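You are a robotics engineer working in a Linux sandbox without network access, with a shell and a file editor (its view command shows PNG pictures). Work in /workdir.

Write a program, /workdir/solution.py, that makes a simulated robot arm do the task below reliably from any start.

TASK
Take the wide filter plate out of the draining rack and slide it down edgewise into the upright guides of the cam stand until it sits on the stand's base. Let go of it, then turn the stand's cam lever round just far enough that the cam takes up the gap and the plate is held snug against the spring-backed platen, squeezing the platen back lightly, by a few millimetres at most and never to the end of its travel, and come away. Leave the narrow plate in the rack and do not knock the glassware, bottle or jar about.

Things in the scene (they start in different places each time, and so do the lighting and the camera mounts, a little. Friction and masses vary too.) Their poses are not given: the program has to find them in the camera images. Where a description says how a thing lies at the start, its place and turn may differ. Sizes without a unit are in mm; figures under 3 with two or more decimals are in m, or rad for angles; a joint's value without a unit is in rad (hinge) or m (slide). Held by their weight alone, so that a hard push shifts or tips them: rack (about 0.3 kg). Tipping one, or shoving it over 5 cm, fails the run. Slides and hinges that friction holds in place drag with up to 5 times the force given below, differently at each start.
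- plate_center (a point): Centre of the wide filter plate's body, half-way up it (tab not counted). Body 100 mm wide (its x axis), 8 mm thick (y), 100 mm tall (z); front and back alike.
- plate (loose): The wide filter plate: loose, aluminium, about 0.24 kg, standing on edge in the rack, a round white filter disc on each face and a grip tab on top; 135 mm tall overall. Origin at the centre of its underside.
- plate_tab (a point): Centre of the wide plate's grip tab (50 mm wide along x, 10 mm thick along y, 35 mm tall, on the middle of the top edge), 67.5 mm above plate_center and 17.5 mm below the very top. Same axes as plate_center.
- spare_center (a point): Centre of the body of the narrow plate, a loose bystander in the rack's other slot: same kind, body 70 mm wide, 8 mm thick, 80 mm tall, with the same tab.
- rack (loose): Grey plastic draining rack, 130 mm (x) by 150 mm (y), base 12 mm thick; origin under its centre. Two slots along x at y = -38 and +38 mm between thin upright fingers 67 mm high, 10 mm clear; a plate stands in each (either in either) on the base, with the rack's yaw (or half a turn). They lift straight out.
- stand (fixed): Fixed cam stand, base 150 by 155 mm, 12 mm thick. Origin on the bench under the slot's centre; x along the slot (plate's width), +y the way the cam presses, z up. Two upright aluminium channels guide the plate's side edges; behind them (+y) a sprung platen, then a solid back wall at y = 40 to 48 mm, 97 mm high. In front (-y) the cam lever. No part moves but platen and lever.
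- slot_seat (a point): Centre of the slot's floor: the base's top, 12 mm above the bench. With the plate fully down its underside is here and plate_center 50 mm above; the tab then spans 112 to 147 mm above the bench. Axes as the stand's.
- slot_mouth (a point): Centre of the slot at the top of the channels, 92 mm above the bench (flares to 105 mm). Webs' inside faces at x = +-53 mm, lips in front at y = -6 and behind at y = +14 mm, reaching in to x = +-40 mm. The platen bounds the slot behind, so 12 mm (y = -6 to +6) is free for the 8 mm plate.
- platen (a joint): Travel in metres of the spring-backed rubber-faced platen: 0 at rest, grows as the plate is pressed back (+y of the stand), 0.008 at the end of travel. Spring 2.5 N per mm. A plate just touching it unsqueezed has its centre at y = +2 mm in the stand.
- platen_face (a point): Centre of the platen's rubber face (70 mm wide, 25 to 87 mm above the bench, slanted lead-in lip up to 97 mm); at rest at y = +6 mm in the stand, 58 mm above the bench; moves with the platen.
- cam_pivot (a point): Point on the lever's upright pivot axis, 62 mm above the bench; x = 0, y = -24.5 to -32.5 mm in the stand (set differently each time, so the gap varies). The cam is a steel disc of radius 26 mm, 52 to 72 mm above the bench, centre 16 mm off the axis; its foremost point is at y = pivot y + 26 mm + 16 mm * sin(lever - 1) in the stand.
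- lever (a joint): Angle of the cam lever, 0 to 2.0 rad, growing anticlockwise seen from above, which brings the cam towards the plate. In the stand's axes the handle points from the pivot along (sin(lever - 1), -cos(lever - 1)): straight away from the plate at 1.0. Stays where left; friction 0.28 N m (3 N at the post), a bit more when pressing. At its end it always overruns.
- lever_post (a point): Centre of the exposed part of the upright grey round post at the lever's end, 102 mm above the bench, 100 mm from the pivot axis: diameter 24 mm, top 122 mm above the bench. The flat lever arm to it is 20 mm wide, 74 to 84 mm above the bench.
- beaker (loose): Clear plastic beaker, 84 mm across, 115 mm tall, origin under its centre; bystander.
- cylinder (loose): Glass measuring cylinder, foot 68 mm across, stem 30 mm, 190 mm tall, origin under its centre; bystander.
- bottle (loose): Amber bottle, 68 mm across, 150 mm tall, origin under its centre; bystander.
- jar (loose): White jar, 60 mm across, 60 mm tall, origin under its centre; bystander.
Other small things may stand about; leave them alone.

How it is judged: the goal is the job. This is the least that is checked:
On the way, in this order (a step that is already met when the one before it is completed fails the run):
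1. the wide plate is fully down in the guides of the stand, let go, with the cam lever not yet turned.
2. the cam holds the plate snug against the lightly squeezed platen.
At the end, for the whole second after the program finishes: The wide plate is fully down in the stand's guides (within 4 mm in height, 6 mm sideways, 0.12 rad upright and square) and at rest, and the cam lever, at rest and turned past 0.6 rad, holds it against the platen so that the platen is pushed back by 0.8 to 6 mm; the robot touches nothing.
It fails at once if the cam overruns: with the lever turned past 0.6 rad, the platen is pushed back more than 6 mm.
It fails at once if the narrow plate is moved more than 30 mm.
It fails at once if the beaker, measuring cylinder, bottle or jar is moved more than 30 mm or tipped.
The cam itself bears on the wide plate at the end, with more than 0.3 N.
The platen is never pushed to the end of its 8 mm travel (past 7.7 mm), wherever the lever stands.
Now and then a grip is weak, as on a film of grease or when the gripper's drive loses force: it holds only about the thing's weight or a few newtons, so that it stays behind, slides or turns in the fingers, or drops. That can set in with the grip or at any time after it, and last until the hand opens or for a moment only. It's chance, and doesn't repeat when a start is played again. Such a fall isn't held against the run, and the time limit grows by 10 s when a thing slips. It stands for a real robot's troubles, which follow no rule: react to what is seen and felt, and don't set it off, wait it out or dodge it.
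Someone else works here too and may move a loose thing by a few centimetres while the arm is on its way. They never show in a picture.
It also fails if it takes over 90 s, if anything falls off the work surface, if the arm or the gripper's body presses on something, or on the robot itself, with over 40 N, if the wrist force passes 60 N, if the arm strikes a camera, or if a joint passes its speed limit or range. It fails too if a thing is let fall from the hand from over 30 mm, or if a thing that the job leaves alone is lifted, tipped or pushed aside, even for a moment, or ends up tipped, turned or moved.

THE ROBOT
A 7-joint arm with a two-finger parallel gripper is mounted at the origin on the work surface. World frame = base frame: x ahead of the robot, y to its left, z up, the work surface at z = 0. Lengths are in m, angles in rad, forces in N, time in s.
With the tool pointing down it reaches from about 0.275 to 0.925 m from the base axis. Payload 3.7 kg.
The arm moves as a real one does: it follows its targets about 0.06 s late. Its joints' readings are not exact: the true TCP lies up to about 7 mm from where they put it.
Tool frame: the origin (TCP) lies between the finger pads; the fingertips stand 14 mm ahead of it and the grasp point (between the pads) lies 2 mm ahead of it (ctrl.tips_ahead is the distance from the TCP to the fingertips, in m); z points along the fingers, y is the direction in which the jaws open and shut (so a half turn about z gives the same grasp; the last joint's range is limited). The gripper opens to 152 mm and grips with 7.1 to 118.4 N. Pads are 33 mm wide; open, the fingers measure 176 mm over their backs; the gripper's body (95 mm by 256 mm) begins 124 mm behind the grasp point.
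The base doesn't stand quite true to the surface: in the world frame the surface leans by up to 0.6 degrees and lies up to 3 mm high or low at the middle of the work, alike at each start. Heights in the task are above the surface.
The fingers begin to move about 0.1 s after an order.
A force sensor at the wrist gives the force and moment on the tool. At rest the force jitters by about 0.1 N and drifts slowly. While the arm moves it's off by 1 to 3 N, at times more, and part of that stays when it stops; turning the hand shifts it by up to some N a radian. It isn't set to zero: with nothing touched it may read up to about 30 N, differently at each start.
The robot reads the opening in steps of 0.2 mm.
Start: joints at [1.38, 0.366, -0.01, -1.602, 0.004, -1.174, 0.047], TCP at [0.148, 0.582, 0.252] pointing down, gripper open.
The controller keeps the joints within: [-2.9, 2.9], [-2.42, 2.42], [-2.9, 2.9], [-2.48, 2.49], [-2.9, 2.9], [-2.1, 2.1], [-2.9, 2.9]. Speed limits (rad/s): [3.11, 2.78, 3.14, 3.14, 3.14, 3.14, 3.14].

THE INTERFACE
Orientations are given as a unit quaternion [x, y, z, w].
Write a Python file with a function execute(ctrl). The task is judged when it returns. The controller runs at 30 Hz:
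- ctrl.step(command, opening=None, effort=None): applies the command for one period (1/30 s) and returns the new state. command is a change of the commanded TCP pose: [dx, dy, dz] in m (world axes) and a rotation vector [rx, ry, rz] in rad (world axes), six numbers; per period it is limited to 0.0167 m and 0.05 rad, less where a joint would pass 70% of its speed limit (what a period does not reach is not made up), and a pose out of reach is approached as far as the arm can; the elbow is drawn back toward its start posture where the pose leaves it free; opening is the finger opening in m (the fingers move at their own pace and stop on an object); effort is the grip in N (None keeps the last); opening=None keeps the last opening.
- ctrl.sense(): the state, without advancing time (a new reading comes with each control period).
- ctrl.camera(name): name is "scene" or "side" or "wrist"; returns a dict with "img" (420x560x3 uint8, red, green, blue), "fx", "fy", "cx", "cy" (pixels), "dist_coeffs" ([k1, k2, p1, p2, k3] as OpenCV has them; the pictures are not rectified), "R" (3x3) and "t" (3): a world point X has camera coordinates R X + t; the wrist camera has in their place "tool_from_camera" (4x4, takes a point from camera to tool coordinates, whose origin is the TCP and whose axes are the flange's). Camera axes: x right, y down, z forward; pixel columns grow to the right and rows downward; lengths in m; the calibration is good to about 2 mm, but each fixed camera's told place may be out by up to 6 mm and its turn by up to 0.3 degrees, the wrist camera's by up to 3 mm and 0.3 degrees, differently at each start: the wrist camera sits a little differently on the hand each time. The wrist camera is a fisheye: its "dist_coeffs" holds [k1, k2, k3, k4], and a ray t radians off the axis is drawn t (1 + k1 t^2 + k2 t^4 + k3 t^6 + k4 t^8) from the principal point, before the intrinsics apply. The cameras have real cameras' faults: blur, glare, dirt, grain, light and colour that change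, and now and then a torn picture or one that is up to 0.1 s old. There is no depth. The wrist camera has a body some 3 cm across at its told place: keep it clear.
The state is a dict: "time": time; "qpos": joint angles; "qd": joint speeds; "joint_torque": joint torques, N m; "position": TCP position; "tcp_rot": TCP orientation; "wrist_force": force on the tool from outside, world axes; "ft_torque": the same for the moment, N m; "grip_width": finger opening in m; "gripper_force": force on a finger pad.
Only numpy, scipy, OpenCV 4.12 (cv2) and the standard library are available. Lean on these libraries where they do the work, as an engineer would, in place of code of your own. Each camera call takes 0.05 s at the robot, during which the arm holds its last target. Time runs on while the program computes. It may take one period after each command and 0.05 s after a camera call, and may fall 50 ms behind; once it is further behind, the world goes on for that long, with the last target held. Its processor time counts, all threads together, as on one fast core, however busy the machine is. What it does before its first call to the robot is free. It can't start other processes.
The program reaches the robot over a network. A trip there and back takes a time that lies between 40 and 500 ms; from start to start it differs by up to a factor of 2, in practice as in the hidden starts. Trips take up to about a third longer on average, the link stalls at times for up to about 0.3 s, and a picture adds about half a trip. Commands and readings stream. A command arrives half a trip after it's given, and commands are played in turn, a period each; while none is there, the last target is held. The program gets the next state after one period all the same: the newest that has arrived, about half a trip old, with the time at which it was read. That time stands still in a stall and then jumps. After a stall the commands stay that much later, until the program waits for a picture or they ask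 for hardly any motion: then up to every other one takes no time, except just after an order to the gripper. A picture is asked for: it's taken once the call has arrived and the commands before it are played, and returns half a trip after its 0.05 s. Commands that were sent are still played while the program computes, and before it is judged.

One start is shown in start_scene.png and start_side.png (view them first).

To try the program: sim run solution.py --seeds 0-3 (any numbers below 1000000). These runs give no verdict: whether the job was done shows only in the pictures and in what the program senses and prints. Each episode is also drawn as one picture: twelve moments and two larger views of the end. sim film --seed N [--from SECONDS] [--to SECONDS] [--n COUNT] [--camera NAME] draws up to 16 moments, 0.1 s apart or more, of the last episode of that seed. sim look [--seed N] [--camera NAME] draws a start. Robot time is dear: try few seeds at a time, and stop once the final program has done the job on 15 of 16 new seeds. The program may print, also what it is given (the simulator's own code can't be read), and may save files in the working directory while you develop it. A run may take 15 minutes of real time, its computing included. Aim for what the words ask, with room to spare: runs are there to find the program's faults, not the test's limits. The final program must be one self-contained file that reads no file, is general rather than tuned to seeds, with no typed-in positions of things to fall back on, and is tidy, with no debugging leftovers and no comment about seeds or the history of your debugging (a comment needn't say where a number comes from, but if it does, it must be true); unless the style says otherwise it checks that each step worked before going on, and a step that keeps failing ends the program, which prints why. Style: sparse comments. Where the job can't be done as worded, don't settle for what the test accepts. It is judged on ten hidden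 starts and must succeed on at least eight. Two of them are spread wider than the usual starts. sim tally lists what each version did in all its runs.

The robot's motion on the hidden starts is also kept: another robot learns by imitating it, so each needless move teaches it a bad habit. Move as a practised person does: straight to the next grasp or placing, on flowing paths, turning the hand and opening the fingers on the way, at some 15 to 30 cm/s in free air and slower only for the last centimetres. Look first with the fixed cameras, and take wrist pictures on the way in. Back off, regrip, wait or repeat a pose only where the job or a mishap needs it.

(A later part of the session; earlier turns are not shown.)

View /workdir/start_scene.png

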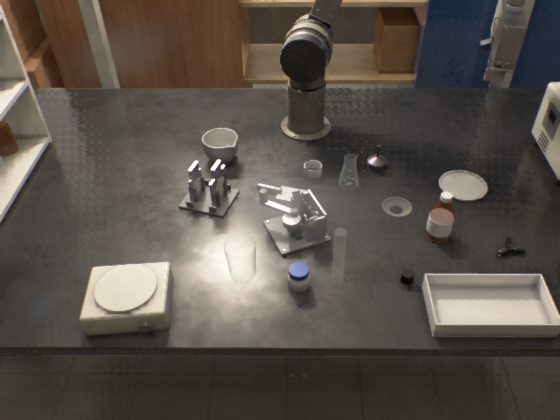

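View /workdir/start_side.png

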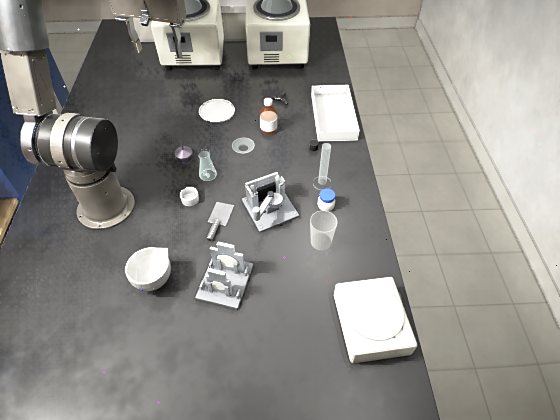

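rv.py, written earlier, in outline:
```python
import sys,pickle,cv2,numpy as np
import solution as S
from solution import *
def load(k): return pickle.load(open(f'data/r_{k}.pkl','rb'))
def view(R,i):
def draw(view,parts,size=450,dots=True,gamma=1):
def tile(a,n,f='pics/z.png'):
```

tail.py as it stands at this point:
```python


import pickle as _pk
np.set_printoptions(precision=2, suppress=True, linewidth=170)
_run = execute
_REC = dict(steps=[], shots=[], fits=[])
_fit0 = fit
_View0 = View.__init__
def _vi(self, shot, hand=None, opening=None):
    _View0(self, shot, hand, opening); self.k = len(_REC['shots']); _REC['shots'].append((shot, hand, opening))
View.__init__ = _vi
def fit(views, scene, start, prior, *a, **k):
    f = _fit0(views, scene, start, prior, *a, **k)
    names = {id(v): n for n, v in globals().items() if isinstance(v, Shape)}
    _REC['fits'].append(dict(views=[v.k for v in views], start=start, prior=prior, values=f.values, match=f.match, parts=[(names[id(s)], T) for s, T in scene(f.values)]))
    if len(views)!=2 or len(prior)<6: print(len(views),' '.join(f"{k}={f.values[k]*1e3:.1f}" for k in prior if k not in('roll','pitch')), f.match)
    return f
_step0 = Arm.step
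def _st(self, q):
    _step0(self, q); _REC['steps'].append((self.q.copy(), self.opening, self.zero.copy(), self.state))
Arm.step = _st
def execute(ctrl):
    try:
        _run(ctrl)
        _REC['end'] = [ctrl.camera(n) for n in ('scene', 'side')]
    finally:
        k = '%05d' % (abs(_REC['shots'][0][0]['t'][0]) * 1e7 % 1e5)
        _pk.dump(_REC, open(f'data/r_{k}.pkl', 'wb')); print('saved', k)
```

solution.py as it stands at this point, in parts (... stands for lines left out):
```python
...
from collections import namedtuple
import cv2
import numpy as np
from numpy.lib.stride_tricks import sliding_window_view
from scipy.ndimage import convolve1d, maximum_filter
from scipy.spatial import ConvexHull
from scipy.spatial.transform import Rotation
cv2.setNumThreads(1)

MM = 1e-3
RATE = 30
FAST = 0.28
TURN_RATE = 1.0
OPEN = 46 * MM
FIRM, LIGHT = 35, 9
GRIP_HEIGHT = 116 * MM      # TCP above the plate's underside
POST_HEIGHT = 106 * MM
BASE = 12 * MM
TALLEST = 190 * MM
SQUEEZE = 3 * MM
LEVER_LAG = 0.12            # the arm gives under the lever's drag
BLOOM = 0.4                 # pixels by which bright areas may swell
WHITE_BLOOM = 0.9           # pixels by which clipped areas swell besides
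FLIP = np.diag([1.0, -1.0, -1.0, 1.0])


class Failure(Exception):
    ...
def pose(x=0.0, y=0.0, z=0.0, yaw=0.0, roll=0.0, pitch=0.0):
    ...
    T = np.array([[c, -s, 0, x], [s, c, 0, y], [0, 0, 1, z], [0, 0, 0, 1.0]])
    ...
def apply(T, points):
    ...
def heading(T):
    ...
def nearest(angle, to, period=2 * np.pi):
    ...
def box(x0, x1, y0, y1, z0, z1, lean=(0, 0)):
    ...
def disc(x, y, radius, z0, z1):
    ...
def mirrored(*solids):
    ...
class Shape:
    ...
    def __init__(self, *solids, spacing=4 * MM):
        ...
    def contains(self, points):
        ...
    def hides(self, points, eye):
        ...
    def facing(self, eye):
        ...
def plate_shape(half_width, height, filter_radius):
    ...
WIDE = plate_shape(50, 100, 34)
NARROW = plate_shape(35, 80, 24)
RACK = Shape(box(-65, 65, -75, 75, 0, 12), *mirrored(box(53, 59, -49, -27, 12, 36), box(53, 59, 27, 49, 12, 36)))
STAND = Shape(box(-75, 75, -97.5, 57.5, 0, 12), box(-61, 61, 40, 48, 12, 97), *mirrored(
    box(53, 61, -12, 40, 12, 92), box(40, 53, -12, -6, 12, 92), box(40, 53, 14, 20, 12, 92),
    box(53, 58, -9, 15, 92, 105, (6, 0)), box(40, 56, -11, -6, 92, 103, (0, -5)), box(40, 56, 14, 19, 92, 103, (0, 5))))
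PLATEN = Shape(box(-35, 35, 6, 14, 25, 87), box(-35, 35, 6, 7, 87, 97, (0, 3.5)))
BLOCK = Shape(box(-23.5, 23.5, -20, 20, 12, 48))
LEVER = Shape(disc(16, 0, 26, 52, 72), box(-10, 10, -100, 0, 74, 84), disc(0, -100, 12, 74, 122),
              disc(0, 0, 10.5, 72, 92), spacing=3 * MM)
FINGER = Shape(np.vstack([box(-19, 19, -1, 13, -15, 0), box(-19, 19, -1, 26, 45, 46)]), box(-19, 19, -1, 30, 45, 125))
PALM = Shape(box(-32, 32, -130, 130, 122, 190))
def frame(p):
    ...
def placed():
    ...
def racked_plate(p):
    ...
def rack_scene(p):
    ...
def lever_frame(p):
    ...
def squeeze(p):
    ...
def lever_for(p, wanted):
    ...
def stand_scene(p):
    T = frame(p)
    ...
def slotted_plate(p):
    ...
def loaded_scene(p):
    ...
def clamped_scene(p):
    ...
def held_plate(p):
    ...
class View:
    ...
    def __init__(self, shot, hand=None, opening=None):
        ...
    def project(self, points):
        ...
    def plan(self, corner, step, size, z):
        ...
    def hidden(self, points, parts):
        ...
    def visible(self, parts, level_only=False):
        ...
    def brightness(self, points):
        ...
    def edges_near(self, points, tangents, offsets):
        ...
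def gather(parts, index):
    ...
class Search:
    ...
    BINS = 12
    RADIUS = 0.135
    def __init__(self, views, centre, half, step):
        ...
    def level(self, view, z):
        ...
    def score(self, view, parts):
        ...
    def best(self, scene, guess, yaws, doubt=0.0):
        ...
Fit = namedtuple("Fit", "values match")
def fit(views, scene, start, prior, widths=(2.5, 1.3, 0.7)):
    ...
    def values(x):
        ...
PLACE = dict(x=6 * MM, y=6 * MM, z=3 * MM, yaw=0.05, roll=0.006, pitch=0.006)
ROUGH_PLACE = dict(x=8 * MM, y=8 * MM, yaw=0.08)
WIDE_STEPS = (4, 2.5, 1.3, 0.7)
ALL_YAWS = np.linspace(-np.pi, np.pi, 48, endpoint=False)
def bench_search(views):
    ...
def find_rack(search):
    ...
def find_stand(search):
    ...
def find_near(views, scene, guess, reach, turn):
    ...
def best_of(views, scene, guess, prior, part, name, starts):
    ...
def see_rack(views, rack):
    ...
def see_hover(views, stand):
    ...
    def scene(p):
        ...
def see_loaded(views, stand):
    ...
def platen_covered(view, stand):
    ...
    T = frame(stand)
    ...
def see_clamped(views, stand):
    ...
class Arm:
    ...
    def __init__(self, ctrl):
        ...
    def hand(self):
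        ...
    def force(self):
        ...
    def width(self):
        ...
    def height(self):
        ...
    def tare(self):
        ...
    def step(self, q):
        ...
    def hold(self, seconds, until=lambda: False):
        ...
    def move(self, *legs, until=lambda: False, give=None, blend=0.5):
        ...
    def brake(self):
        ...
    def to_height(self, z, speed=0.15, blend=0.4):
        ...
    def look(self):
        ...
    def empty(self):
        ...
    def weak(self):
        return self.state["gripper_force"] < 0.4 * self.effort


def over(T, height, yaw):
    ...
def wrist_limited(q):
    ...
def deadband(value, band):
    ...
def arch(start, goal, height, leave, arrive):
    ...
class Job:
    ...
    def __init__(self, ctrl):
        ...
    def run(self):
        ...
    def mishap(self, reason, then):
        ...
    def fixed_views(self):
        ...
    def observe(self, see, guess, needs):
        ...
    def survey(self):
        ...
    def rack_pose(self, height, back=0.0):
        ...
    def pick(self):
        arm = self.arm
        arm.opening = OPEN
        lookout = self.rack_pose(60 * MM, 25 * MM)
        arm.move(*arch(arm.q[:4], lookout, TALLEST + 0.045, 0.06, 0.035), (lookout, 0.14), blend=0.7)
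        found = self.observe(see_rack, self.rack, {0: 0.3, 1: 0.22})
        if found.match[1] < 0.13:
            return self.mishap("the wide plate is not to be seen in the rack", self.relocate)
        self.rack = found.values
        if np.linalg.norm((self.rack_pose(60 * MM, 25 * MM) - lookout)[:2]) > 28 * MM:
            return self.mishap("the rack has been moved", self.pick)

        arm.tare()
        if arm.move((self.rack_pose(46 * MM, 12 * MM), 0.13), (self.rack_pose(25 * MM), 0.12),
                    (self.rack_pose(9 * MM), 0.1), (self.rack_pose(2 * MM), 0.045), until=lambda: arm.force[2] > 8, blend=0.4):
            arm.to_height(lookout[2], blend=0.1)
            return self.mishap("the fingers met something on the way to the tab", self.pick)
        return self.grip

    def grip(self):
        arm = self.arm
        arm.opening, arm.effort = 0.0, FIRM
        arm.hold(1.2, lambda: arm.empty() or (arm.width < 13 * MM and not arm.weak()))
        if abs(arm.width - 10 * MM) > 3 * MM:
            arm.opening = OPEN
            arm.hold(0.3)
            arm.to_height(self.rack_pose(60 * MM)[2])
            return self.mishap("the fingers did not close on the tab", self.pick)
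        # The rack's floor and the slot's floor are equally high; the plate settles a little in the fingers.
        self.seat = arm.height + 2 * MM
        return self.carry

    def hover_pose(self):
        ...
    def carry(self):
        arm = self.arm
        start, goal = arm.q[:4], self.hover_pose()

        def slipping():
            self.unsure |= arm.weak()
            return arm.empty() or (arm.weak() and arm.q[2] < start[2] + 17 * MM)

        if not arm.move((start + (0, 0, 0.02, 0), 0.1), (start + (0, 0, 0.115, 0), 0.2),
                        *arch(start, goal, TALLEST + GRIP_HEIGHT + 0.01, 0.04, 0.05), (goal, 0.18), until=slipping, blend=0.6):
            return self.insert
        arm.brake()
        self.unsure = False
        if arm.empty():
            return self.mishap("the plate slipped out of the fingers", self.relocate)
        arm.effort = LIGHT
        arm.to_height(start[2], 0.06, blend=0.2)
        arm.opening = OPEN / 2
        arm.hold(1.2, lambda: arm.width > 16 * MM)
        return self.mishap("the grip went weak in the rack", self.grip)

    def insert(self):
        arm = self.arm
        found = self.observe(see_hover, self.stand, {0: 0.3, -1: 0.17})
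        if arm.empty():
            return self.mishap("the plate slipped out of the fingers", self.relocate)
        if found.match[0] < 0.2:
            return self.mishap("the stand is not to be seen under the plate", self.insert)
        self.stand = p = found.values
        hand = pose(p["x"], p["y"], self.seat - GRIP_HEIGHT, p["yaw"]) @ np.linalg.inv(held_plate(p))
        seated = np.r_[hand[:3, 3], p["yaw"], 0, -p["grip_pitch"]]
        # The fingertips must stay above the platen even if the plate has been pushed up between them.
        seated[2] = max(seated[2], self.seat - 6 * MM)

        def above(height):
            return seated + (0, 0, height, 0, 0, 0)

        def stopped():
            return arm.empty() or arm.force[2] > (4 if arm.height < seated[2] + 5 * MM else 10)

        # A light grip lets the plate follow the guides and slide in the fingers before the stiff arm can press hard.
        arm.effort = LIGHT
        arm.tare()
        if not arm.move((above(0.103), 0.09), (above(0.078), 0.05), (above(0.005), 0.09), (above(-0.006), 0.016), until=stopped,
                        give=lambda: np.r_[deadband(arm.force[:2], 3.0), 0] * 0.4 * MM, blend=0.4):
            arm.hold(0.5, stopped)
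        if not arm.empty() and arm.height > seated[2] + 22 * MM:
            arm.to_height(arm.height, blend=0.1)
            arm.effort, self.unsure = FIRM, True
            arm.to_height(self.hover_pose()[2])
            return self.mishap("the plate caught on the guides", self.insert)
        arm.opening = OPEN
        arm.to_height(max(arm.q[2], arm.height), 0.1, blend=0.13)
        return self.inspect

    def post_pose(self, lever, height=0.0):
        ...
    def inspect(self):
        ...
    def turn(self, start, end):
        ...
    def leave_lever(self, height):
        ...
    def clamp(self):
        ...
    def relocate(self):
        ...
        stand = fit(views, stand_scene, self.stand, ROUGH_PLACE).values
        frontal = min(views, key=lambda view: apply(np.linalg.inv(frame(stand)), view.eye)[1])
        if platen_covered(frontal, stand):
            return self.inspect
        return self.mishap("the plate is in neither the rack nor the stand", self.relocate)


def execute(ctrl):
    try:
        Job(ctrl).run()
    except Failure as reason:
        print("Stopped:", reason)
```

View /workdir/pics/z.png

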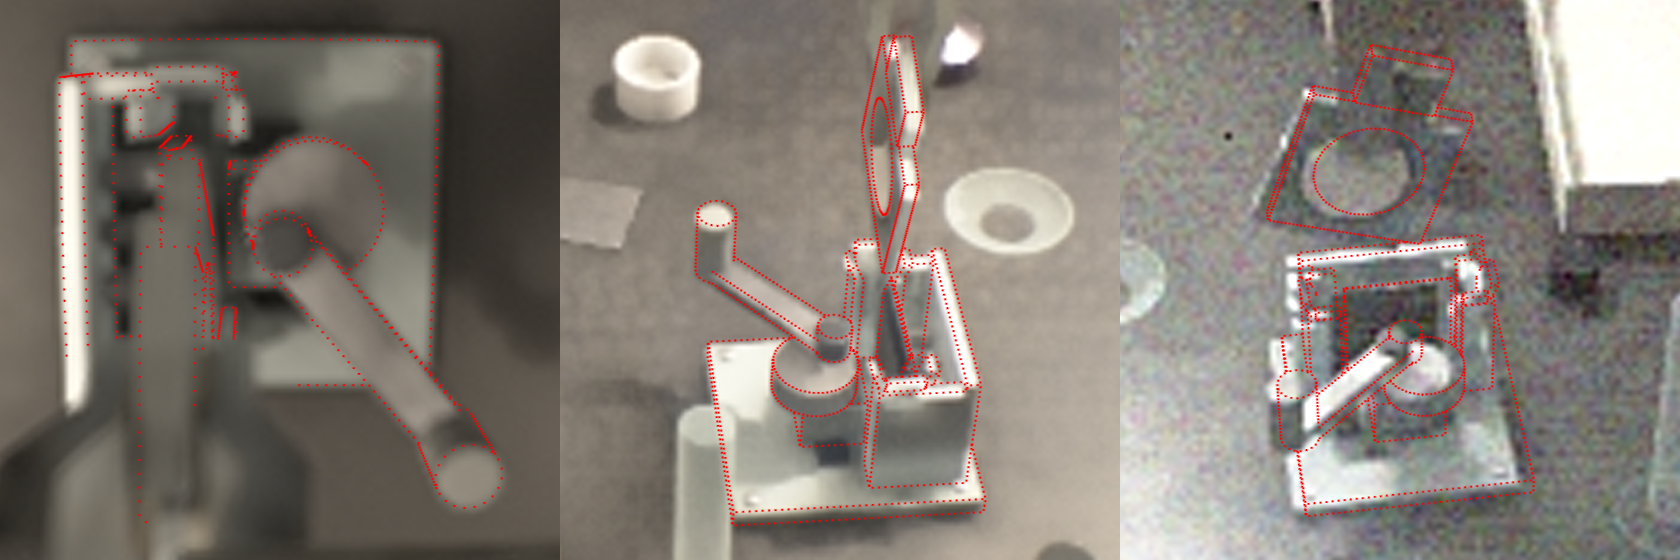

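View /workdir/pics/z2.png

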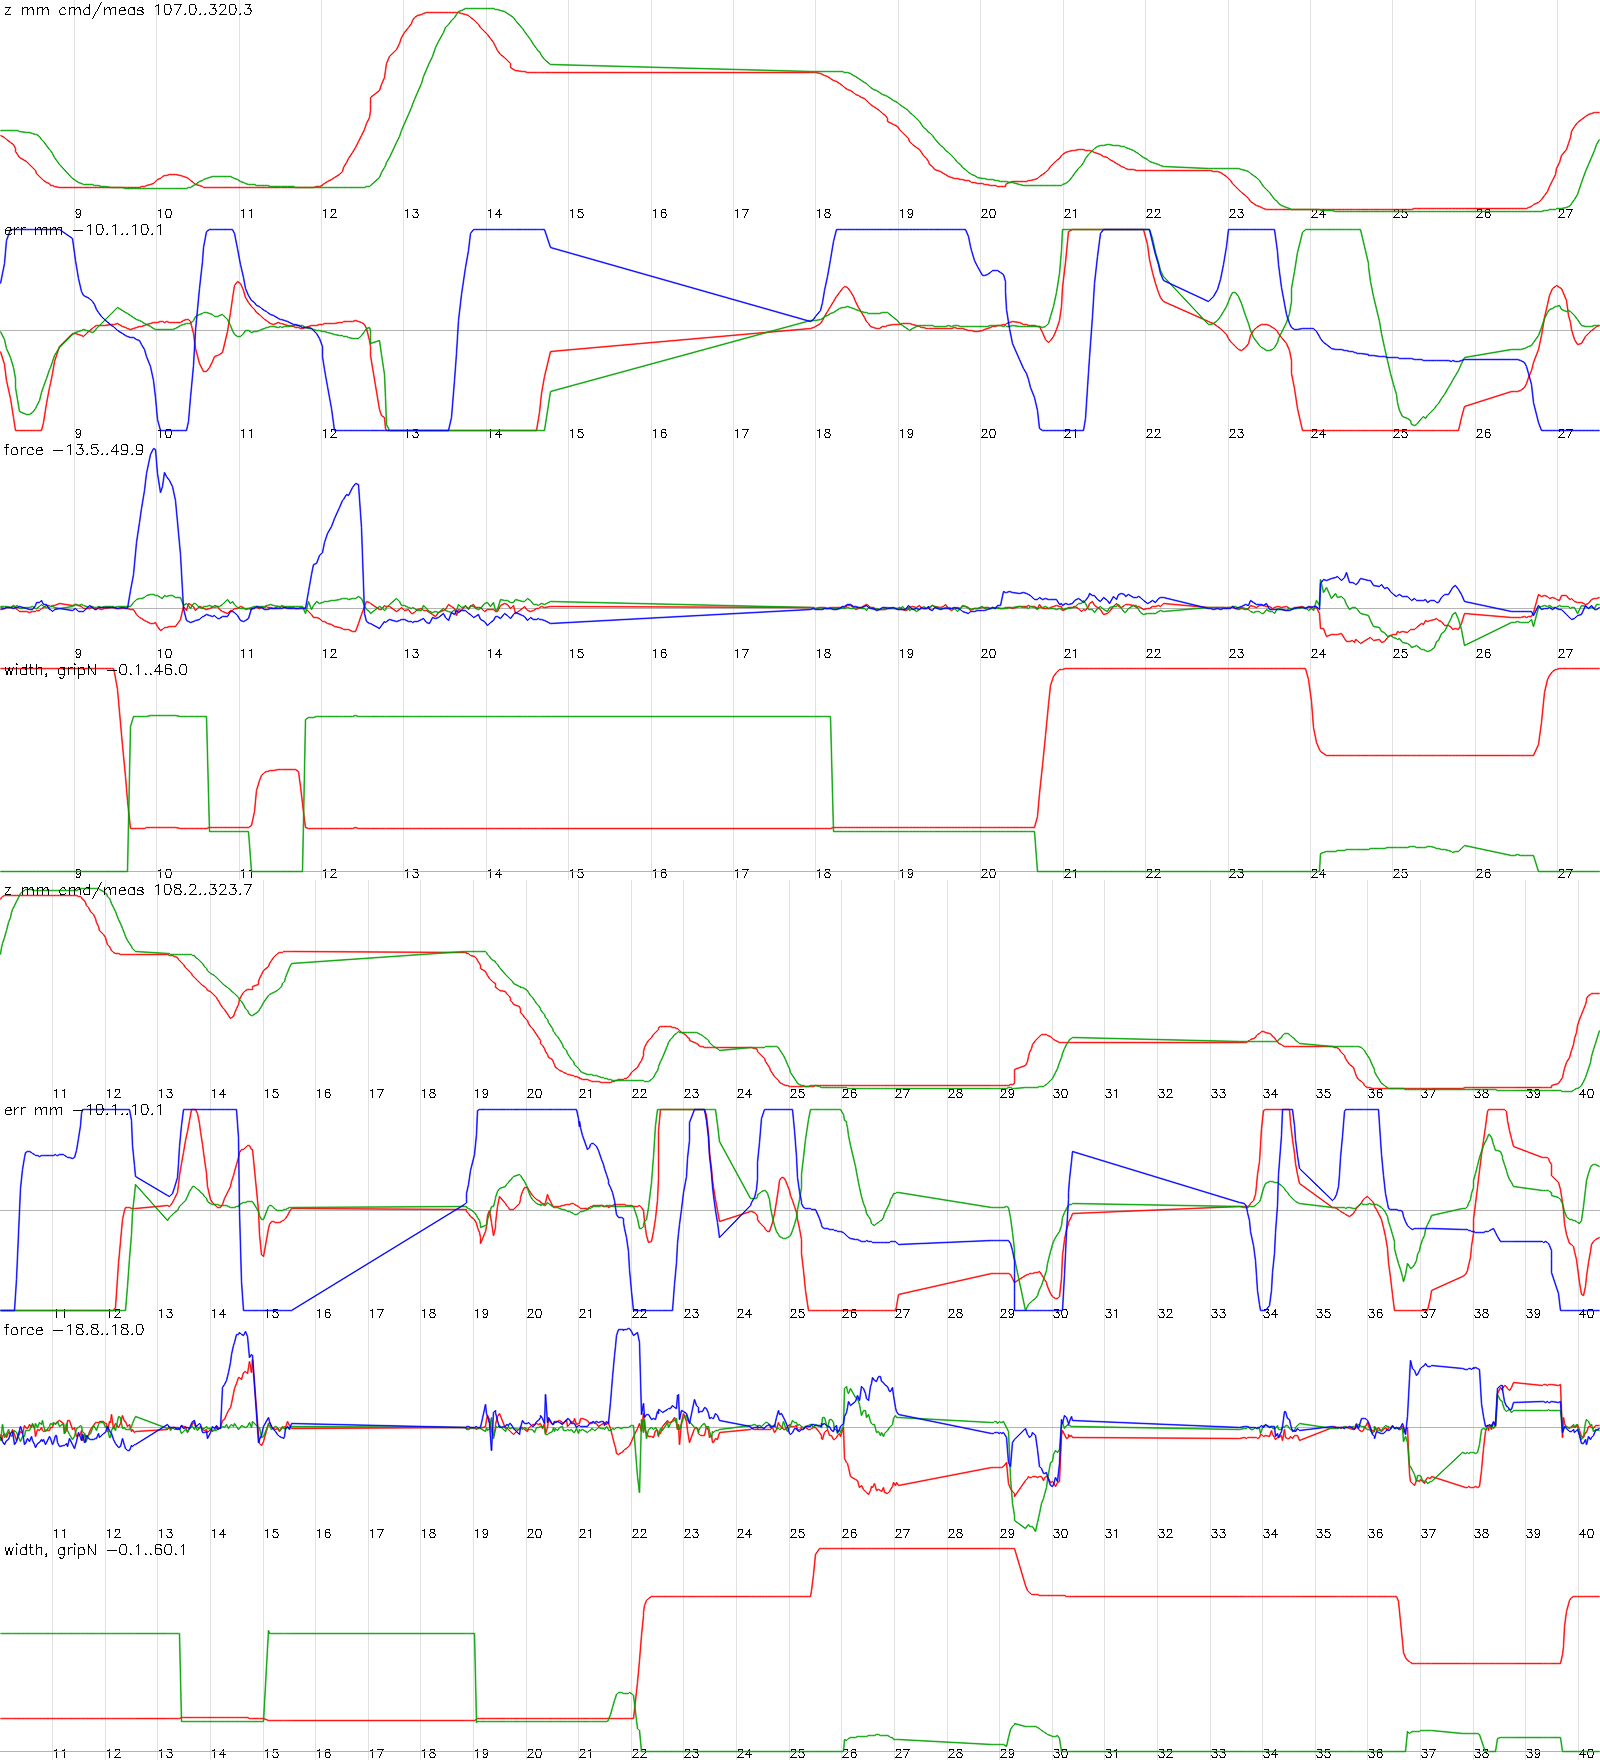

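```bash
cd /workdir; python3 - <<'E'
s=open('solution.py').read()
def rep(a,b):
    global s
    assert a in s,a
    s=s.replace(a,b)
rep("LEVER_LAG = 0.12 ","LEVER_LAG = 0.11 ")
rep("FIRM, LIGHT = 35, 9\n","FIRM, LIGHT = 15, 9         # grips at which the plate slides before the stiff arm can press hard\n")
rep("< 0.4 * self.effort","< 0.65 * self.effort")
rep('''        arm.hold(1.2, lambda: arm.empty() or''','''        # The arm sinks a little after a descent, which would press the gripped plate into the rack.
        arm.to_height(self.rack_pose(3.5 * MM)[2], 0.02, blend=0.2)
        arm.hold(1.0, lambda: arm.empty() or''')
rep("(self.rack_pose(2 * MM), 0.045)","(self.rack_pose(MM), 0.045)")
rep("arm.to_height(start[2], 0.06, blend=0.2)","arm.to_height(self.rack_pose(MM)[2], 0.06, blend=0.2)")
rep("        arm.effort = LIGHT\n        arm.to_height(self.rack_pose(MM)","        arm.to_height(self.rack_pose(MM)")
rep("{0: 0.3, -1: 0.17}","{0: 0.28, -1: 0.12}")
rep('''        # A light grip lets the plate follow the guides and slide in the fingers before the stiff arm can press hard.
''','')
rep('''        if not arm.move((above(0.103), 0.09), (above(0.078), 0.05), (above(0.005), 0.09), (above(-0.006), 0.016), until=stopped,
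                        give=lambda: np.r_[deadband(arm.force[:2], 3.0), 0] * 0.4 * MM, blend=0.4):
''','''        lowest = above(min(0, self.seat - seated[2]) - 5 * MM)
        if not arm.move((above(0.103), 0.09), (above(0.078), 0.05), (above(0.005), 0.09), (lowest, 0.016),
                        until=stopped, give=give, blend=0.4):
''')
rep('''        arm.effort = LIGHT
''','''        def give():
            return np.r_[deadband(arm.force[:2], 3.0), 0] * 0.4 * MM

        arm.effort = LIGHT
''')
open('solution.py','w').write(s)
t=open('tail.py').read()
t=t.replace("        _REC['end']","        _j=_JOB[0]; _f=see_clamped([_j.arm.look()],_j.stand).values; print('after: lever %.3f -> %.3f, travel %.1f'%(_j.stand['lever'],_f['lever'],1e3*(squeeze(_f)+_f['misfit']/2)))\n        _REC['end']")
t=t.replace("def execute(ctrl):","_JOB=[];_ji=Job.__init__\ndef _jj(self,c): _ji(self,c); _JOB.append(self)\nJob.__init__=_jj\ndef execute(ctrl):")
open('tail.py','w').write(t)
E
cat solution.py tail.py > dev.py; sim run dev.py --seeds 16,18-24 > log3.txt; grep -v "^    2 " log3.txt | grep -v drawn | cut -c1-170
```

```text
seed 16: ran (24.14 s, 1.14 s of it while the program computed)
  peaks (forces smoothed over 0.04 s; joint_speed as a share of its limit): {'wrist_N': 18.34, 'joint_speed': 0.35}
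  printed:
    1 x=491.3 y=-206.8 z=1.7 yaw=-2711.3 along=0.4 lean=2.0 spare=1.5 [0.55 0.35 0.28]
    1 x=635.5 y=87.4 z=1.3 yaw=49.3 pivot=-32.0 lever=94.5 grip_x=-0.0 grip_y=-0.5 grip_z=0.1 grip_pitch=-0.7 [0.58 0.   0.5  0.4  0.2 ]
    1 x=638.7 y=85.2 z=4.9 yaw=46.5 pivot=-32.1 lever=97.7 along=-0.6 across=0.2 rise=1.7 lean=6.1 [0.49 0.08 0.21 0.43 0.47]
    1 x=640.5 y=86.9 z=4.8 yaw=54.0 pivot=-32.7 lever=1477.3 along=-0.6 misfit=-0.1 [0.48 0.34 0.17 0.46 0.39]
    The plate is clamped; the platen is pushed back about 2.6 mm.
    1 x=640.9 y=86.5 z=5.7 yaw=55.3 pivot=-32.3 lever=1466.9 along=-0.6 misfit=0.1 [0.46 0.18 0.34 0.44 0.4 ]
    after: lever 1.477 -> 1.467, travel 2.9
    saved 63056
seed 18: ran (24.57 s, 0.99 s of it while the program computed)
  peaks (forces smoothed over 0.04 s; joint_speed as a share of its limit): {'wrist_N': 18.45, 'joint_speed': 0.38}
  printed:
    1 x=570.5 y=-284.0 z=4.0 yaw=-21.6 along=-0.5 lean=9.8 spare=0.2 [0.53 0.57 0.37]
    1 x=520.3 y=41.5 z=2.2 yaw=-112.5 pivot=-28.4 lever=175.4 grip_x=-1.0 grip_y=-1.5 grip_z=-0.1 grip_pitch=0.6 [0.55 0.43 0.63 0.47 0.25]
    1 x=523.3 y=39.9 z=5.8 yaw=-111.7 pivot=-28.5 lever=185.8 along=0.4 across=-1.7 rise=1.3 lean=1.3 [0.45 0.06 0.28 0.45 0.36]
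    1 x=525.5 y=43.5 z=5.6 yaw=-112.2 pivot=-29.0 lever=1220.9 along=0.7 misfit=0.4 [0.45 0.17 0.39 0.38 0.4 ]
    The plate is clamped; the platen is pushed back about 2.7 mm.
    1 x=525.3 y=43.6 z=5.8 yaw=-109.6 pivot=-29.0 lever=1221.2 along=0.5 misfit=0.5 [0.43 0.11 0.38 0.5  0.41]
    after: lever 1.221 -> 1.221, travel 2.7
    saved 92040
seed 19: ran (24.44 s, 0.97 s of it while the program computed)
  peaks (forces smoothed over 0.04 s; joint_speed as a share of its limit): {'wrist_N': 17.58, 'joint_speed': 0.37}
  printed:
    1 x=399.2 y=-255.7 z=0.6 yaw=-535.6 along=-0.5 lean=8.7 spare=-1.2 [0.5  0.62 0.41]
    1 x=484.4 y=252.5 z=0.3 yaw=-126.4 pivot=-27.8 lever=29.4 grip_x=0.8 grip_y=-0.5 grip_z=0.2 grip_pitch=-1.2 [0.56 0.07 0.06 0.49 0.28]
    1 x=485.8 y=253.0 z=3.4 yaw=-129.6 pivot=-27.1 lever=37.5 along=-0.3 across=-0.5 rise=1.3 lean=5.2 [0.47 0.02 0.06 0.54 0.47]
    1 x=486.0 y=253.1 z=4.0 yaw=-126.7 pivot=-27.5 lever=1102.3 along=-0.7 misfit=0.1 [0.44 0.21 0.22 0.32 0.36]
    The plate is clamped; the platen is pushed back about 2.2 mm.
    1 x=485.6 y=253.6 z=3.9 yaw=-126.2 pivot=-27.1 lever=1106.7 along=-0.5 misfit=0.3 [0.46 0.21 0.27 0.35 0.36]
    after: lever 1.102 -> 1.107, travel 2.7
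    saved 36950
seed 20: ran (25.51 s, 0.82 s of it while the program computed)
  peaks (forces smoothed over 0.04 s; joint_speed as a share of its limit): {'wrist_N': 16.79, 'joint_speed': 0.38}
  printed:
    1 x=490.3 y=-412.5 z=3.3 yaw=2533.8 along=0.2 lean=0.5 spare=1.0 [0.44 0.44 0.33]
    1 x=538.2 y=144.6 z=1.7 yaw=158.7 pivot=-31.8 lever=168.1 grip_x=1.5 grip_y=-0.9 grip_z=-0.1 grip_pitch=-0.1 [0.61 0.1  0.32 0.43 0.34]
    1 x=541.7 y=141.7 z=5.2 yaw=157.6 pivot=-31.5 lever=183.3 along=-0.1 across=0.2 rise=1.3 lean=3.6 [0.5  0.08 0.21 0.39 0.47]
    1 x=541.4 y=145.7 z=5.2 yaw=159.5 pivot=-32.3 lever=1469.6 along=-0.5 misfit=0.4 [0.49 0.21 0.26 0.45 0.47]
    The plate is clamped; the platen is pushed back about 3.2 mm.
    1 x=541.3 y=145.5 z=6.1 yaw=157.7 pivot=-32.5 lever=1481.3 along=-0.4 misfit=0.7 [0.49 0.14 0.27 0.53 0.48]
    after: lever 1.470 -> 1.481, travel 3.2
    saved 98613
seed 21: ran (30.75 s, 2.98 s of it while the program computed)
  peaks (forces smoothed over 0.04 s; joint_speed as a share of its limit): {'wrist_N': 16.91, 'joint_speed': 0.35}
  printed:
    1 x=584.0 y=-306.3 z=3.9 yaw=-2847.1 along=0.4 lean=3.7 spare=1.7 [0.52 0.59 0.37]
    1 x=556.0 y=170.1 z=2.3 yaw=-107.1 pivot=-25.4 lever=190.2 grip_x=-1.3 grip_y=-1.1 grip_z=0.2 grip_pitch=-2.2 [0.55 0.03 0.48 0.52 0.27]
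    15.1 s: the plate caught on the guides
    1 x=556.4 y=172.2 z=3.9 yaw=-101.1 pivot=-25.0 lever=189.0 grip_x=-0.3 grip_y=0.4 grip_z=0.0 grip_pitch=0.1 [0.58 0.   0.53 0.51 0.23]
    3 x=556.0 y=172.3 z=3.2 yaw=-99.5 pivot=-25.0 lever=189.7 grip_x=-0.5 grip_y=-0.2 grip_z=0.1 grip_pitch=0.3 [0.48 0.42 0.33 0.44 0.29]
    3 x=556.1 y=172.3 z=3.4 yaw=-99.1 pivot=-24.9 lever=190.3 grip_x=-1.3 grip_y=0.4 grip_z=-21.1 grip_pitch=-70.8 [0.48 0.43 0.33 0.45 0.24]
    3 x=556.0 y=172.3 z=3.4 yaw=-99.1 pivot=-24.9 lever=191.4 grip_x=-2.5 grip_y=0.2 grip_z=-12.3 grip_pitch=-7.9 [0.47 0.43 0.33 0.45 0.27]
    3 x=556.1 y=172.3 z=3.3 yaw=-99.2 pivot=-24.9 lever=189.6 grip_x=-0.8 grip_y=-0.2 grip_z=-2.9 grip_pitch=0.4 [0.47 0.42 0.33 0.45 0.29]
    3 x=556.1 y=172.3 z=3.2 yaw=-99.3 pivot=-25.0 lever=190.8 grip_x=-0.2 grip_y=-0.4 grip_z=7.2 grip_pitch=-2.1 [0.48 0.42 0.33 0.45 0.31]
    3 x=556.1 y=172.3 z=3.9 yaw=-99.2 pivot=-24.8 lever=191.4 grip_x=-4.7 grip_y=0.4 grip_z=10.7 grip_pitch=-52.4 [0.48 0.43 0.32 0.45 0.31]
    3 x=556.1 y=172.2 z=3.7 yaw=-98.9 pivot=-24.8 lever=190.0 grip_x=-2.1 grip_y=-0.1 grip_z=21.1 grip_pitch=-34.1 [0.48 0.42 0.33 0.45 0.33]
    3 x=556.2 y=172.2 z=4.0 yaw=-99.3 pivot=-24.8 lever=190.6 grip_x=-1.6 grip_y=-0.4 grip_z=23.2 grip_pitch=-30.3 [0.48 0.43 0.32 0.45 0.33]
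    3 x=556.2 y=172.3 z=4.4 yaw=-99.8 pivot=-24.8 lever=191.4 grip_x=1.0 grip_y=-0.8 grip_z=20.5 grip_pitch=-241.2 [0.48 0.43 0.32 0.46 0.26]
    3 x=556.4 y=172.2 z=4.5 yaw=-100.1 pivot=-24.8 lever=190.7 grip_x=-2.9 grip_y=-0.5 grip_z=19.4 grip_pitch=-110.4 [0.49 0.43 0.32 0.46 0.29]
    3 x=556.2 y=172.2 z=4.3 yaw=-99.5 pivot=-24.8 lever=191.0 grip_x=-1.8 grip_y=-0.5 grip_z=22.4 grip_pitch=-31.9 [0.48 0.43 0.32 0.45 0.33]
    3 x=556.1 y=172.2 z=4.3 yaw=-99.5 pivot=-24.8 lever=191.2 grip_x=-1.4 grip_y=-0.4 grip_z=23.4 grip_pitch=-13.2 [0.48 0.41 0.32 0.46 0.33]
    3 x=556.2 y=172.2 z=4.1 yaw=-99.3 pivot=-24.8 lever=191.2 grip_x=2.3 grip_y=-1.0 grip_z=22.3 grip_pitch=250.0 [0.48 0.33 0.32 0.46 0.26]
    1 x=558.6 y=170.0 z=4.8 yaw=-107.0 pivot=-24.8 lever=194.8 along=-0.6 across=-1.2 rise=0.1 lean=8.2 [0.47 0.01 0.29 0.56 0.34]
    1 x=558.1 y=174.5 z=4.6 yaw=-103.4 pivot=-24.9 lever=1021.7 along=-1.0 misfit=-0.2 [0.52 0.39 0.3  0.46 0.41]
    The plate is clamped; the platen is pushed back about 3.3 mm.
    1 x=557.7 y=174.9 z=4.3 yaw=-102.7 pivot=-25.1 lever=1028.2 along=-1.0 misfit=0.0 [0.48 0.25 0.34 0.6  0.35]
    after: lever 1.022 -> 1.028, travel 3.4
    saved 33660
seed 22: ran (24.29 s, 0.99 s of it while the program computed)
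  peaks (forces smoothed over 0.04 s; joint_speed as a share of its limit): {'wrist_N': 18.18, 'joint_speed': 0.38}
  printed:
    1 x=604.4 y=-263.8 z=1.9 yaw=-243.8 along=-0.9 lean=9.1 spare=-0.8 [0.52 0.67 0.41]
    1 x=520.7 y=143.4 z=1.1 yaw=238.6 pivot=-25.1 lever=51.3 grip_x=2.1 grip_y=-2.6 grip_z=-0.2 grip_pitch=-0.6 [0.54 0.34 0.51 0.54 0.35]
    1 x=522.7 y=142.5 z=2.9 yaw=236.4 pivot=-24.8 lever=54.3 along=0.1 across=0.2 rise=1.5 lean=3.1 [0.48 0.03 0.42 0.54 0.39]
    1 x=523.0 y=145.6 z=2.9 yaw=235.3 pivot=-24.8 lever=990.7 along=0.5 misfit=-0.5 [0.51 0.23 0.39 0.46 0.37]
    The plate is clamped; the platen is pushed back about 2.8 mm.
    1 x=522.9 y=146.0 z=2.8 yaw=237.2 pivot=-25.1 lever=994.9 along=0.6 misfit=-0.0 [0.5  0.16 0.32 0.58 0.35]
    after: lever 0.991 -> 0.995, travel 2.8
    saved 66213
seed 23: ran (24.47 s, 0.99 s of it while the program computed)
  peaks (forces smoothed over 0.04 s; joint_speed as a share of its limit): {'wrist_N': 18.13, 'joint_speed': 0.36}
  printed:
    1 x=620.7 y=-246.8 z=2.8 yaw=-2952.8 along=0.6 lean=4.8 spare=-0.2 [0.51 0.54 0.3 ]
    1 x=576.7 y=50.1 z=0.2 yaw=-92.3 pivot=-27.7 lever=187.9 grip_x=-0.1 grip_y=-1.8 grip_z=0.1 grip_pitch=0.5 [0.43 0.04 0.2  0.27 0.27]
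    1 x=579.5 y=47.9 z=3.2 yaw=-91.9 pivot=-26.8 lever=202.2 along=-0.2 across=1.3 rise=1.1 lean=-3.2 [0.44 0.04 0.43 0.31 0.3 ]
    1 x=581.2 y=50.0 z=4.9 yaw=-90.2 pivot=-26.5 lever=1114.5 along=-0.5 misfit=0.4 [0.43 0.19 0.39 0.26 0.26]
    The plate is clamped; the platen is pushed back about 3.6 mm.
    1 x=581.5 y=49.8 z=4.5 yaw=-87.6 pivot=-26.6 lever=1107.9 along=-0.6 misfit=0.6 [0.39 0.18 0.36 0.36 0.29]
    after: lever 1.115 -> 1.108, travel 3.5
    saved 33172
seed 24: ran (25.79 s, 0.95 s of it while the program computed)
  peaks (forces smoothed over 0.04 s; joint_speed as a share of its limit): {'wrist_N': 17.5, 'joint_speed': 0.36}
  printed:
    1 x=548.5 y=-336.2 z=0.5 yaw=-3039.0 along=-0.1 lean=-10.6 spare=1.2 [0.5  0.39 0.28]
    1 x=661.9 y=78.2 z=-0.2 yaw=152.0 pivot=-28.9 lever=134.8 grip_x=-0.1 grip_y=0.1 grip_z=0.1 grip_pitch=0.4 [0.5  0.04 0.13 0.5  0.28]
    1 x=661.0 y=75.0 z=2.6 yaw=150.6 pivot=-29.2 lever=123.4 along=-0.7 across=1.1 rise=0.6 lean=1.4 [0.31 0.07 0.2  0.62 0.22]
    1 x=656.9 y=77.1 z=2.5 yaw=151.8 pivot=-29.0 lever=1306.5 along=-1.2 misfit=0.7 [0.36 0.3  0.41 0.44 0.26]
    1 x=657.3 y=77.4 z=3.1 yaw=150.3 pivot=-29.2 lever=1200.2 along=-1.0 misfit=1.0 [0.36 0.29 0.31 0.48 0.23]
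    The plate is clamped; the platen is pushed back about 2.4 mm.
    1 x=657.2 y=76.9 z=3.2 yaw=150.6 pivot=-29.2 lever=1191.7 along=-0.8 misfit=0.6 [0.39 0.17 0.43 0.54 0.27]
    after: lever 1.200 -> 1.192, travel 2.1
    saved 58880
8 run
```

```bash
cd /workdir; python3 -c "
from rv import *
R=load('33660')
F=[f for f in R['fits'] if 'grip_x' in f['prior']]
P=lambda f:[(getattr(S,n),T) for n,T in f['parts']]
tile([draw(view(R,F[0]['views'][0]),P(F[0]),600,dots=0),draw(view(R,F[0]['views'][0]),P(F[0]),600),draw(view(R,F[-2]['views'][2]),P(F[-2]),600)],3)
print(R['shots'][F[0]['views'][0]][1][:3,3]*1e3)
for q,o,z,s in R['steps']:
  if 11.5<s['time']<15.2: print(round(s['time'],2),q[:3]*1e3,s['position']*1e3,s['wrist_force']-z,round(s['grip_width']*1e3,1),round(s['gripper_force'],1))"
```

View /workdir/pics/z.png

```text
[548.2 174.8 254.3]
12.07 [548.  173.5 253. ] [548.4 174.1 254.3] [0.2 0.1 0.1] 10.0 15.0
12.1 [548.1 173.5 252.8] [548.4 174.  254.3] [0.3 0.1 0. ] 10.0 15.0
12.16 [548.3 173.4 252.5] [548.4 173.8 254.3] [-0.1  0.1  0. ] 10.0 15.0
12.19 [548.6 173.3 252. ] [548.5 173.7 254.2] [ 0.1  0.4 -0.2] 10.0 15.0
12.22 [549.1 173.2 251.2] [548.5 173.6 254. ] [-0.2  0.1 -0.2] 10.0 15.0
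12.25 [549.8 173.1 250. ] [548.4 173.5 253.8] [ 0.1  0.2 -0.1] 10.0 15.0
12.3 [550.6 172.8 248.6] [548.5 173.5 253.5] [ 0.4  0.3 -0.2] 10.0 9.0
12.33 [551.5 172.6 246.9] [548.4 173.3 253.4] [ 0.   0.2 -0.3] 10.0 9.0
12.35 [552.6 172.3 245. ] [548.5 173.2 253.4] [ 0.1  0.2 -0. ] 10.0 9.0
12.38 [553.6 172.1 242.9] [548.5 172.9 253.2] [ 0.2  0.3 -0.1] 10.0 9.0
12.43 [554.6 171.8 240.7] [549.  172.6 252.7] [ 0.3 -0.3  0.3] 10.0 9.0
12.47 [555.5 171.6 238.5] [549.6 172.4 252.2] [-0.  -0.1  0.4] 10.0 9.0
12.49 [556.2 171.4 236.4] [550.1 172.3 251.6] [-0.5 -0.1  0.5] 10.0 9.0
12.53 [556.7 171.3 234.5] [550.8 172.3 250.5] [-0.6 -0.3  0.5] 10.0 9.0
12.56 [557.  171.2 232.6] [551.6 172.2 249.1] [1.  0.5 0.2] 10.0 9.0
12.59 [557.2 171.1 230.8] [552.3 172.2 247.6] [-0.1 -0.   0.4] 10.0 9.0
12.62 [557.4 171.1 229.1] [553.1 172.6 245.9] [-1.4 -0.8  0.2] 10.0 9.0
12.66 [557.4 171.1 227.4] [554.  173.1 244.1] [-0.7  0.   0.2] 10.0 9.0
12.69 [557.4 171.1 225.7] [555.1 173.5 242. ] [0.3 1.1 0.4] 10.0 9.0
12.72 [557.4 171.1 224. ] [555.8 173.7 240.3] [ 0.6  0.8 -0. ] 10.0 9.0
12.75 [557.4 171.1 222.4] [556.4 173.8 237.9] [ 0.7  0.7 -0.1] 10.0 9.0
12.78 [557.4 171.1 220.7] [556.7 173.8 235.5] [ 0.9  1.2 -0.7] 10.0 9.0
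12.82 [557.4 171.1 219. ] [556.8 173.7 233.4] [ 1.   1.  -1.4] 10.0 9.0
12.86 [557.4 171.1 217.2] [556.8 173.5 231.3] [0.9 0.2 0.2] 10.0 9.0
12.89 [557.4 171.1 215.2] [557.  173.4 229.8] [ 0.5 -0.2 -0.1] 10.0 9.0
12.91 [557.4 171.1 213.2] [557.  173.4 229.1] [ 0.5 -0.2  0.1] 10.0 9.0
12.94 [557.4 171.1 211. ] [557.2 173.2 227.6] [0.  0.2 0.8] 10.0 9.0
12.97 [557.4 171.1 208.6] [557.2 173.  226.1] [ 0.  -0.   0.3] 10.0 9.0
13.01 [557.4 171.1 206.1] [557.3 172.8 224.6] [-0.   0.2  0.1] 10.0 9.0
13.03 [557.4 171.1 203.4] [557.3 172.7 223.5] [ 0.3 -0.  -0.1] 10.0 9.0
13.07 [557.4 171.1 200.6] [557.4 172.5 221.9] [ 0.2  0.1 -0.1] 10.0 9.0
13.1 [557.4 171.1 197.7] [557.4 172.3 220.3] [-0.2  0.5 -0.1] 10.0 9.0
13.16 [557.4 171.1 194.7] [557.6 172.  217.2] [0.2 0.  0.3] 10.0 9.0
13.18 [557.4 171.1 191.7] [557.6 171.8 215.7] [ 0.1 -0.   0.1] 10.0 9.0
13.22 [557.4 171.1 188.7] [557.7 171.6 213.7] [-0.2 -0.5  0.9] 10.0 9.0
13.26 [557.4 171.1 185.7] [557.8 171.4 210.8] [-0.6 -0.3  0.6] 10.0 9.0
13.29 [557.4 171.1 182.7] [557.9 171.2 208.4] [-0.1  0.2  0.7] 10.0 9.0
13.32 [557.4 171.1 179.7] [558.  171.2 206.4] [ 0.3  0.8 -0.1] 10.0 9.0
13.35 [557.4 171.1 176.7] [558.  171.  203.7] [0.9 1.2 0.3] 10.0 9.0
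13.39 [557.4 171.1 173.7] [558.1 170.9 200.1] [0.5 2.1 0.5] 10.0 9.0
13.43 [557.4 171.1 170.7] [558.2 170.7 197.1] [-0.1  1.6 -0.2] 10.0 9.0
13.46 [557.4 171.1 167.7] [558.2 170.6 194. ] [ 0.5  2.5 -0.1] 10.0 9.0
13.48 [557.4 171.1 164.7] [558.2 170.5 191.7] [ 0.1  2.4 -0.1] 10.0 9.0
13.52 [557.4 171.1 161.7] [558.3 170.3 188.6] [-0.   2.5 -0.3] 10.0 9.1
13.56 [557.4 171.1 158.7] [558.4 170.1 184.8] [0.3 2.3 0.4] 10.1 9.1
13.59 [557.4 171.1 155.7] [558.4 170.  181.7] [0.4 1.6 0.8] 10.1 9.1
13.62 [557.4 171.1 152.8] [558.4 169.9 179.5] [-0.3  2.2  0.5] 10.1 9.1
13.65 [557.4 171.1 150. ] [558.3 170.1 176.5] [0.  2.3 0.7] 10.1 9.1
13.68 [557.4 171.1 147.4] [558.3 170.2 173.5] [-0.6  2.2  0.6] 10.1 9.1
13.72 [557.4 171.1 145. ] [558.2 170.4 170.5] [-0.3  1.6  1.1] 10.1 9.0
13.76 [557.4 171.1 142.9] [558.3 170.6 167. ] [-0.1  1.5 17.7] 10.0 9.0
13.79 [557.4 171.1 143.5] [558.9 170.8 164.5] [ 0.5  2.2 18. ] 10.0 9.0
13.81 [557.4 171.1 145.2] [559.2 170.9 163.3] [ 0.9  2.7 19.2] 10.0 9.0
13.83 [557.4 171.1 148.5] [559.5 171.  161.4] [ 0.4  1.9 19.8] 10.0 9.0
13.87 [557.4 171.1 152.9] [559.7 170.9 158.8] [ 0.2  1.8 19.6] 10.0 9.0
13.93 [557.4 171.1 157.8] [559.8 170.8 154. ] [ 0.7  1.1 19.7] 10.0 9.0
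13.94 [557.4 171.1 162. ] [559.8 170.7 152.6] [ 0.9  1.5 19. ] 10.0 9.0
13.97 [557.4 171.1 165. ] [559.8 170.6 149.9] [ 1.6  1.3 19.3] 10.0 9.0
14.01 [557.4 171.1 166.5] [559.7 170.5 147.6] [ 1.1  1.2 18.2] 9.8 9.0
14.05 [557.4 171.1 167. ] [559.6 170.3 145.3] [ 1.5  1.6 16.7] 9.3 10.8
14.08 [557.4 171.1 167. ] [559.3 170.6 144.7] [ 1.   2.5 17.4] 9.3 9.0
14.11 [557.4 171.1 167.3] [559.2 170.7 144.7] [ 1.2  1.9 15.5] 9.3 9.0
14.14 [557.4 171.1 167.9] [558.9 170.7 144.7] [ 6.3  2.5 12.2] 9.3 9.0
14.18 [557.4 171.1 168.9] [556.9 170.2 145.2] [ 2.2  4.  -3.3] 9.5 9.1
14.21 [557.4 171.1 170.5] [554.4 169.6 147. ] [ 2.   2.7 -4.5] 9.6 9.0
14.26 [557.4 171.1 172.7] [553.6 169.5 152.3] [ 2.2  4.1 -0.3] 9.6 9.1
14.29 [557.4 171.1 175.5] [553.7 169.7 156.3] [-0.8  2.5  1.4] 9.6 9.0
14.32 [557.4 171.1 178.9] [554.1 170.  159.6] [-0.6  1.8  1.7] 9.5 15.0
14.36 [557.4 171.1 182.9] [554.7 170.3 161.9] [0.6 1.3 0.7] 9.3 15.0
14.38 [557.4 171.1 187.3] [555.  170.6 163.1] [0.5 1.6 0.5] 9.3 15.0
14.42 [557.4 171.1 192. ] [555.3 170.8 164.2] [ 0.3  1.4 -0.2] 9.3 15.2
14.46 [557.4 171.1 197. ] [555.4 170.8 165.4] [ 1.   1.4 -1.2] 9.3 15.3
14.49 [557.4 171.1 202. ] [555.5 170.7 166.7] [ 0.4  2.1 -1.5] 9.3 15.3
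14.53 [557.4 171.1 207. ] [555.5 170.6 168.4] [ 0.3  2.  -1.9] 9.3 15.1
14.56 [557.4 171.1 212. ] [555.6 170.6 170.7] [ 0.4  1.9 -1.6] 9.3 15.1
14.58 [557.4 171.1 217. ] [555.7 170.7 173. ] [ 0.   1.7 -2. ] 9.3 15.1
14.62 [557.4 171.1 222. ] [555.9 170.8 176.6] [ 0.1  1.8 -2.6] 9.3 15.3
14.67 [557.4 171.1 226.9] [556.2 170.9 183.2] [-0.9  0.4 -2. ] 9.3 15.3
14.7 [557.4 171.1 231.8] [556.4 171.  188.3] [-0.5  0.6 -0.9] 9.1 15.3
14.72 [557.4 171.1 236.4] [556.6 171.1 192.3] [-0.1 -0.  -1. ] 9.1 15.5
14.76 [557.4 171.1 240.7] [556.8 171.2 197.8] [-0.4 -1.3 -1.1] 9.1 15.5
14.78 [557.4 171.1 244.4] [556.9 171.3 201.9] [ 0.1  0.2 -0.2] 9.1 15.5
14.82 [557.4 171.1 247.6] [557.  171.3 207.2] [-0.4 -0.1 -0.6] 9.1 15.5
14.85 [557.4 171.1 250.2] [557.  171.4 212.5] [-0.1  1.4  0.4] 9.1 15.5
14.88 [557.4 171.1 252.2] [557.  171.4 216.4] [0.2 1.4 0.5] 9.1 15.5
14.91 [557.4 171.1 253.6] [557.  171.4 221.5] [-0.9  0.3  0.7] 9.1 15.5
14.92 [557.4 171.1 254.5] [557.  171.5 222.8] [-0.6  0.4  0.3] 9.1 15.5
14.94 [557.4 171.1 255. ] [557.  171.5 226.5] [-0.1  1.4  0.1] 9.1 15.5
14.97 [557.4 171.1 255.2] [556.9 171.5 231.5] [1.1 0.4 0.5] 9.1 15.5
15.05 [557.4 171.1 255.3] [557.  171.6 241.8] [ 0.5 -1.   0.6] 9.1 15.5
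15.09 [557.4 171.1 255.3] [557.1 171.6 246.7] [-0.2  0.6  1.1] 9.1 15.5
15.12 [557.4 171.1 255.3] [557.2 171.7 249.9] [0.2 0.5 1.3] 9.1 15.5
15.15 [557.4 171.1 255.3] [557.3 171.8 251.9] [-0.   0.6  1.5] 9.1 15.5
15.18 [557.4 171.1 255.3] [557.4 171.8 254. ] [-0.7  0.1  0.6] 9.1 15.5
```

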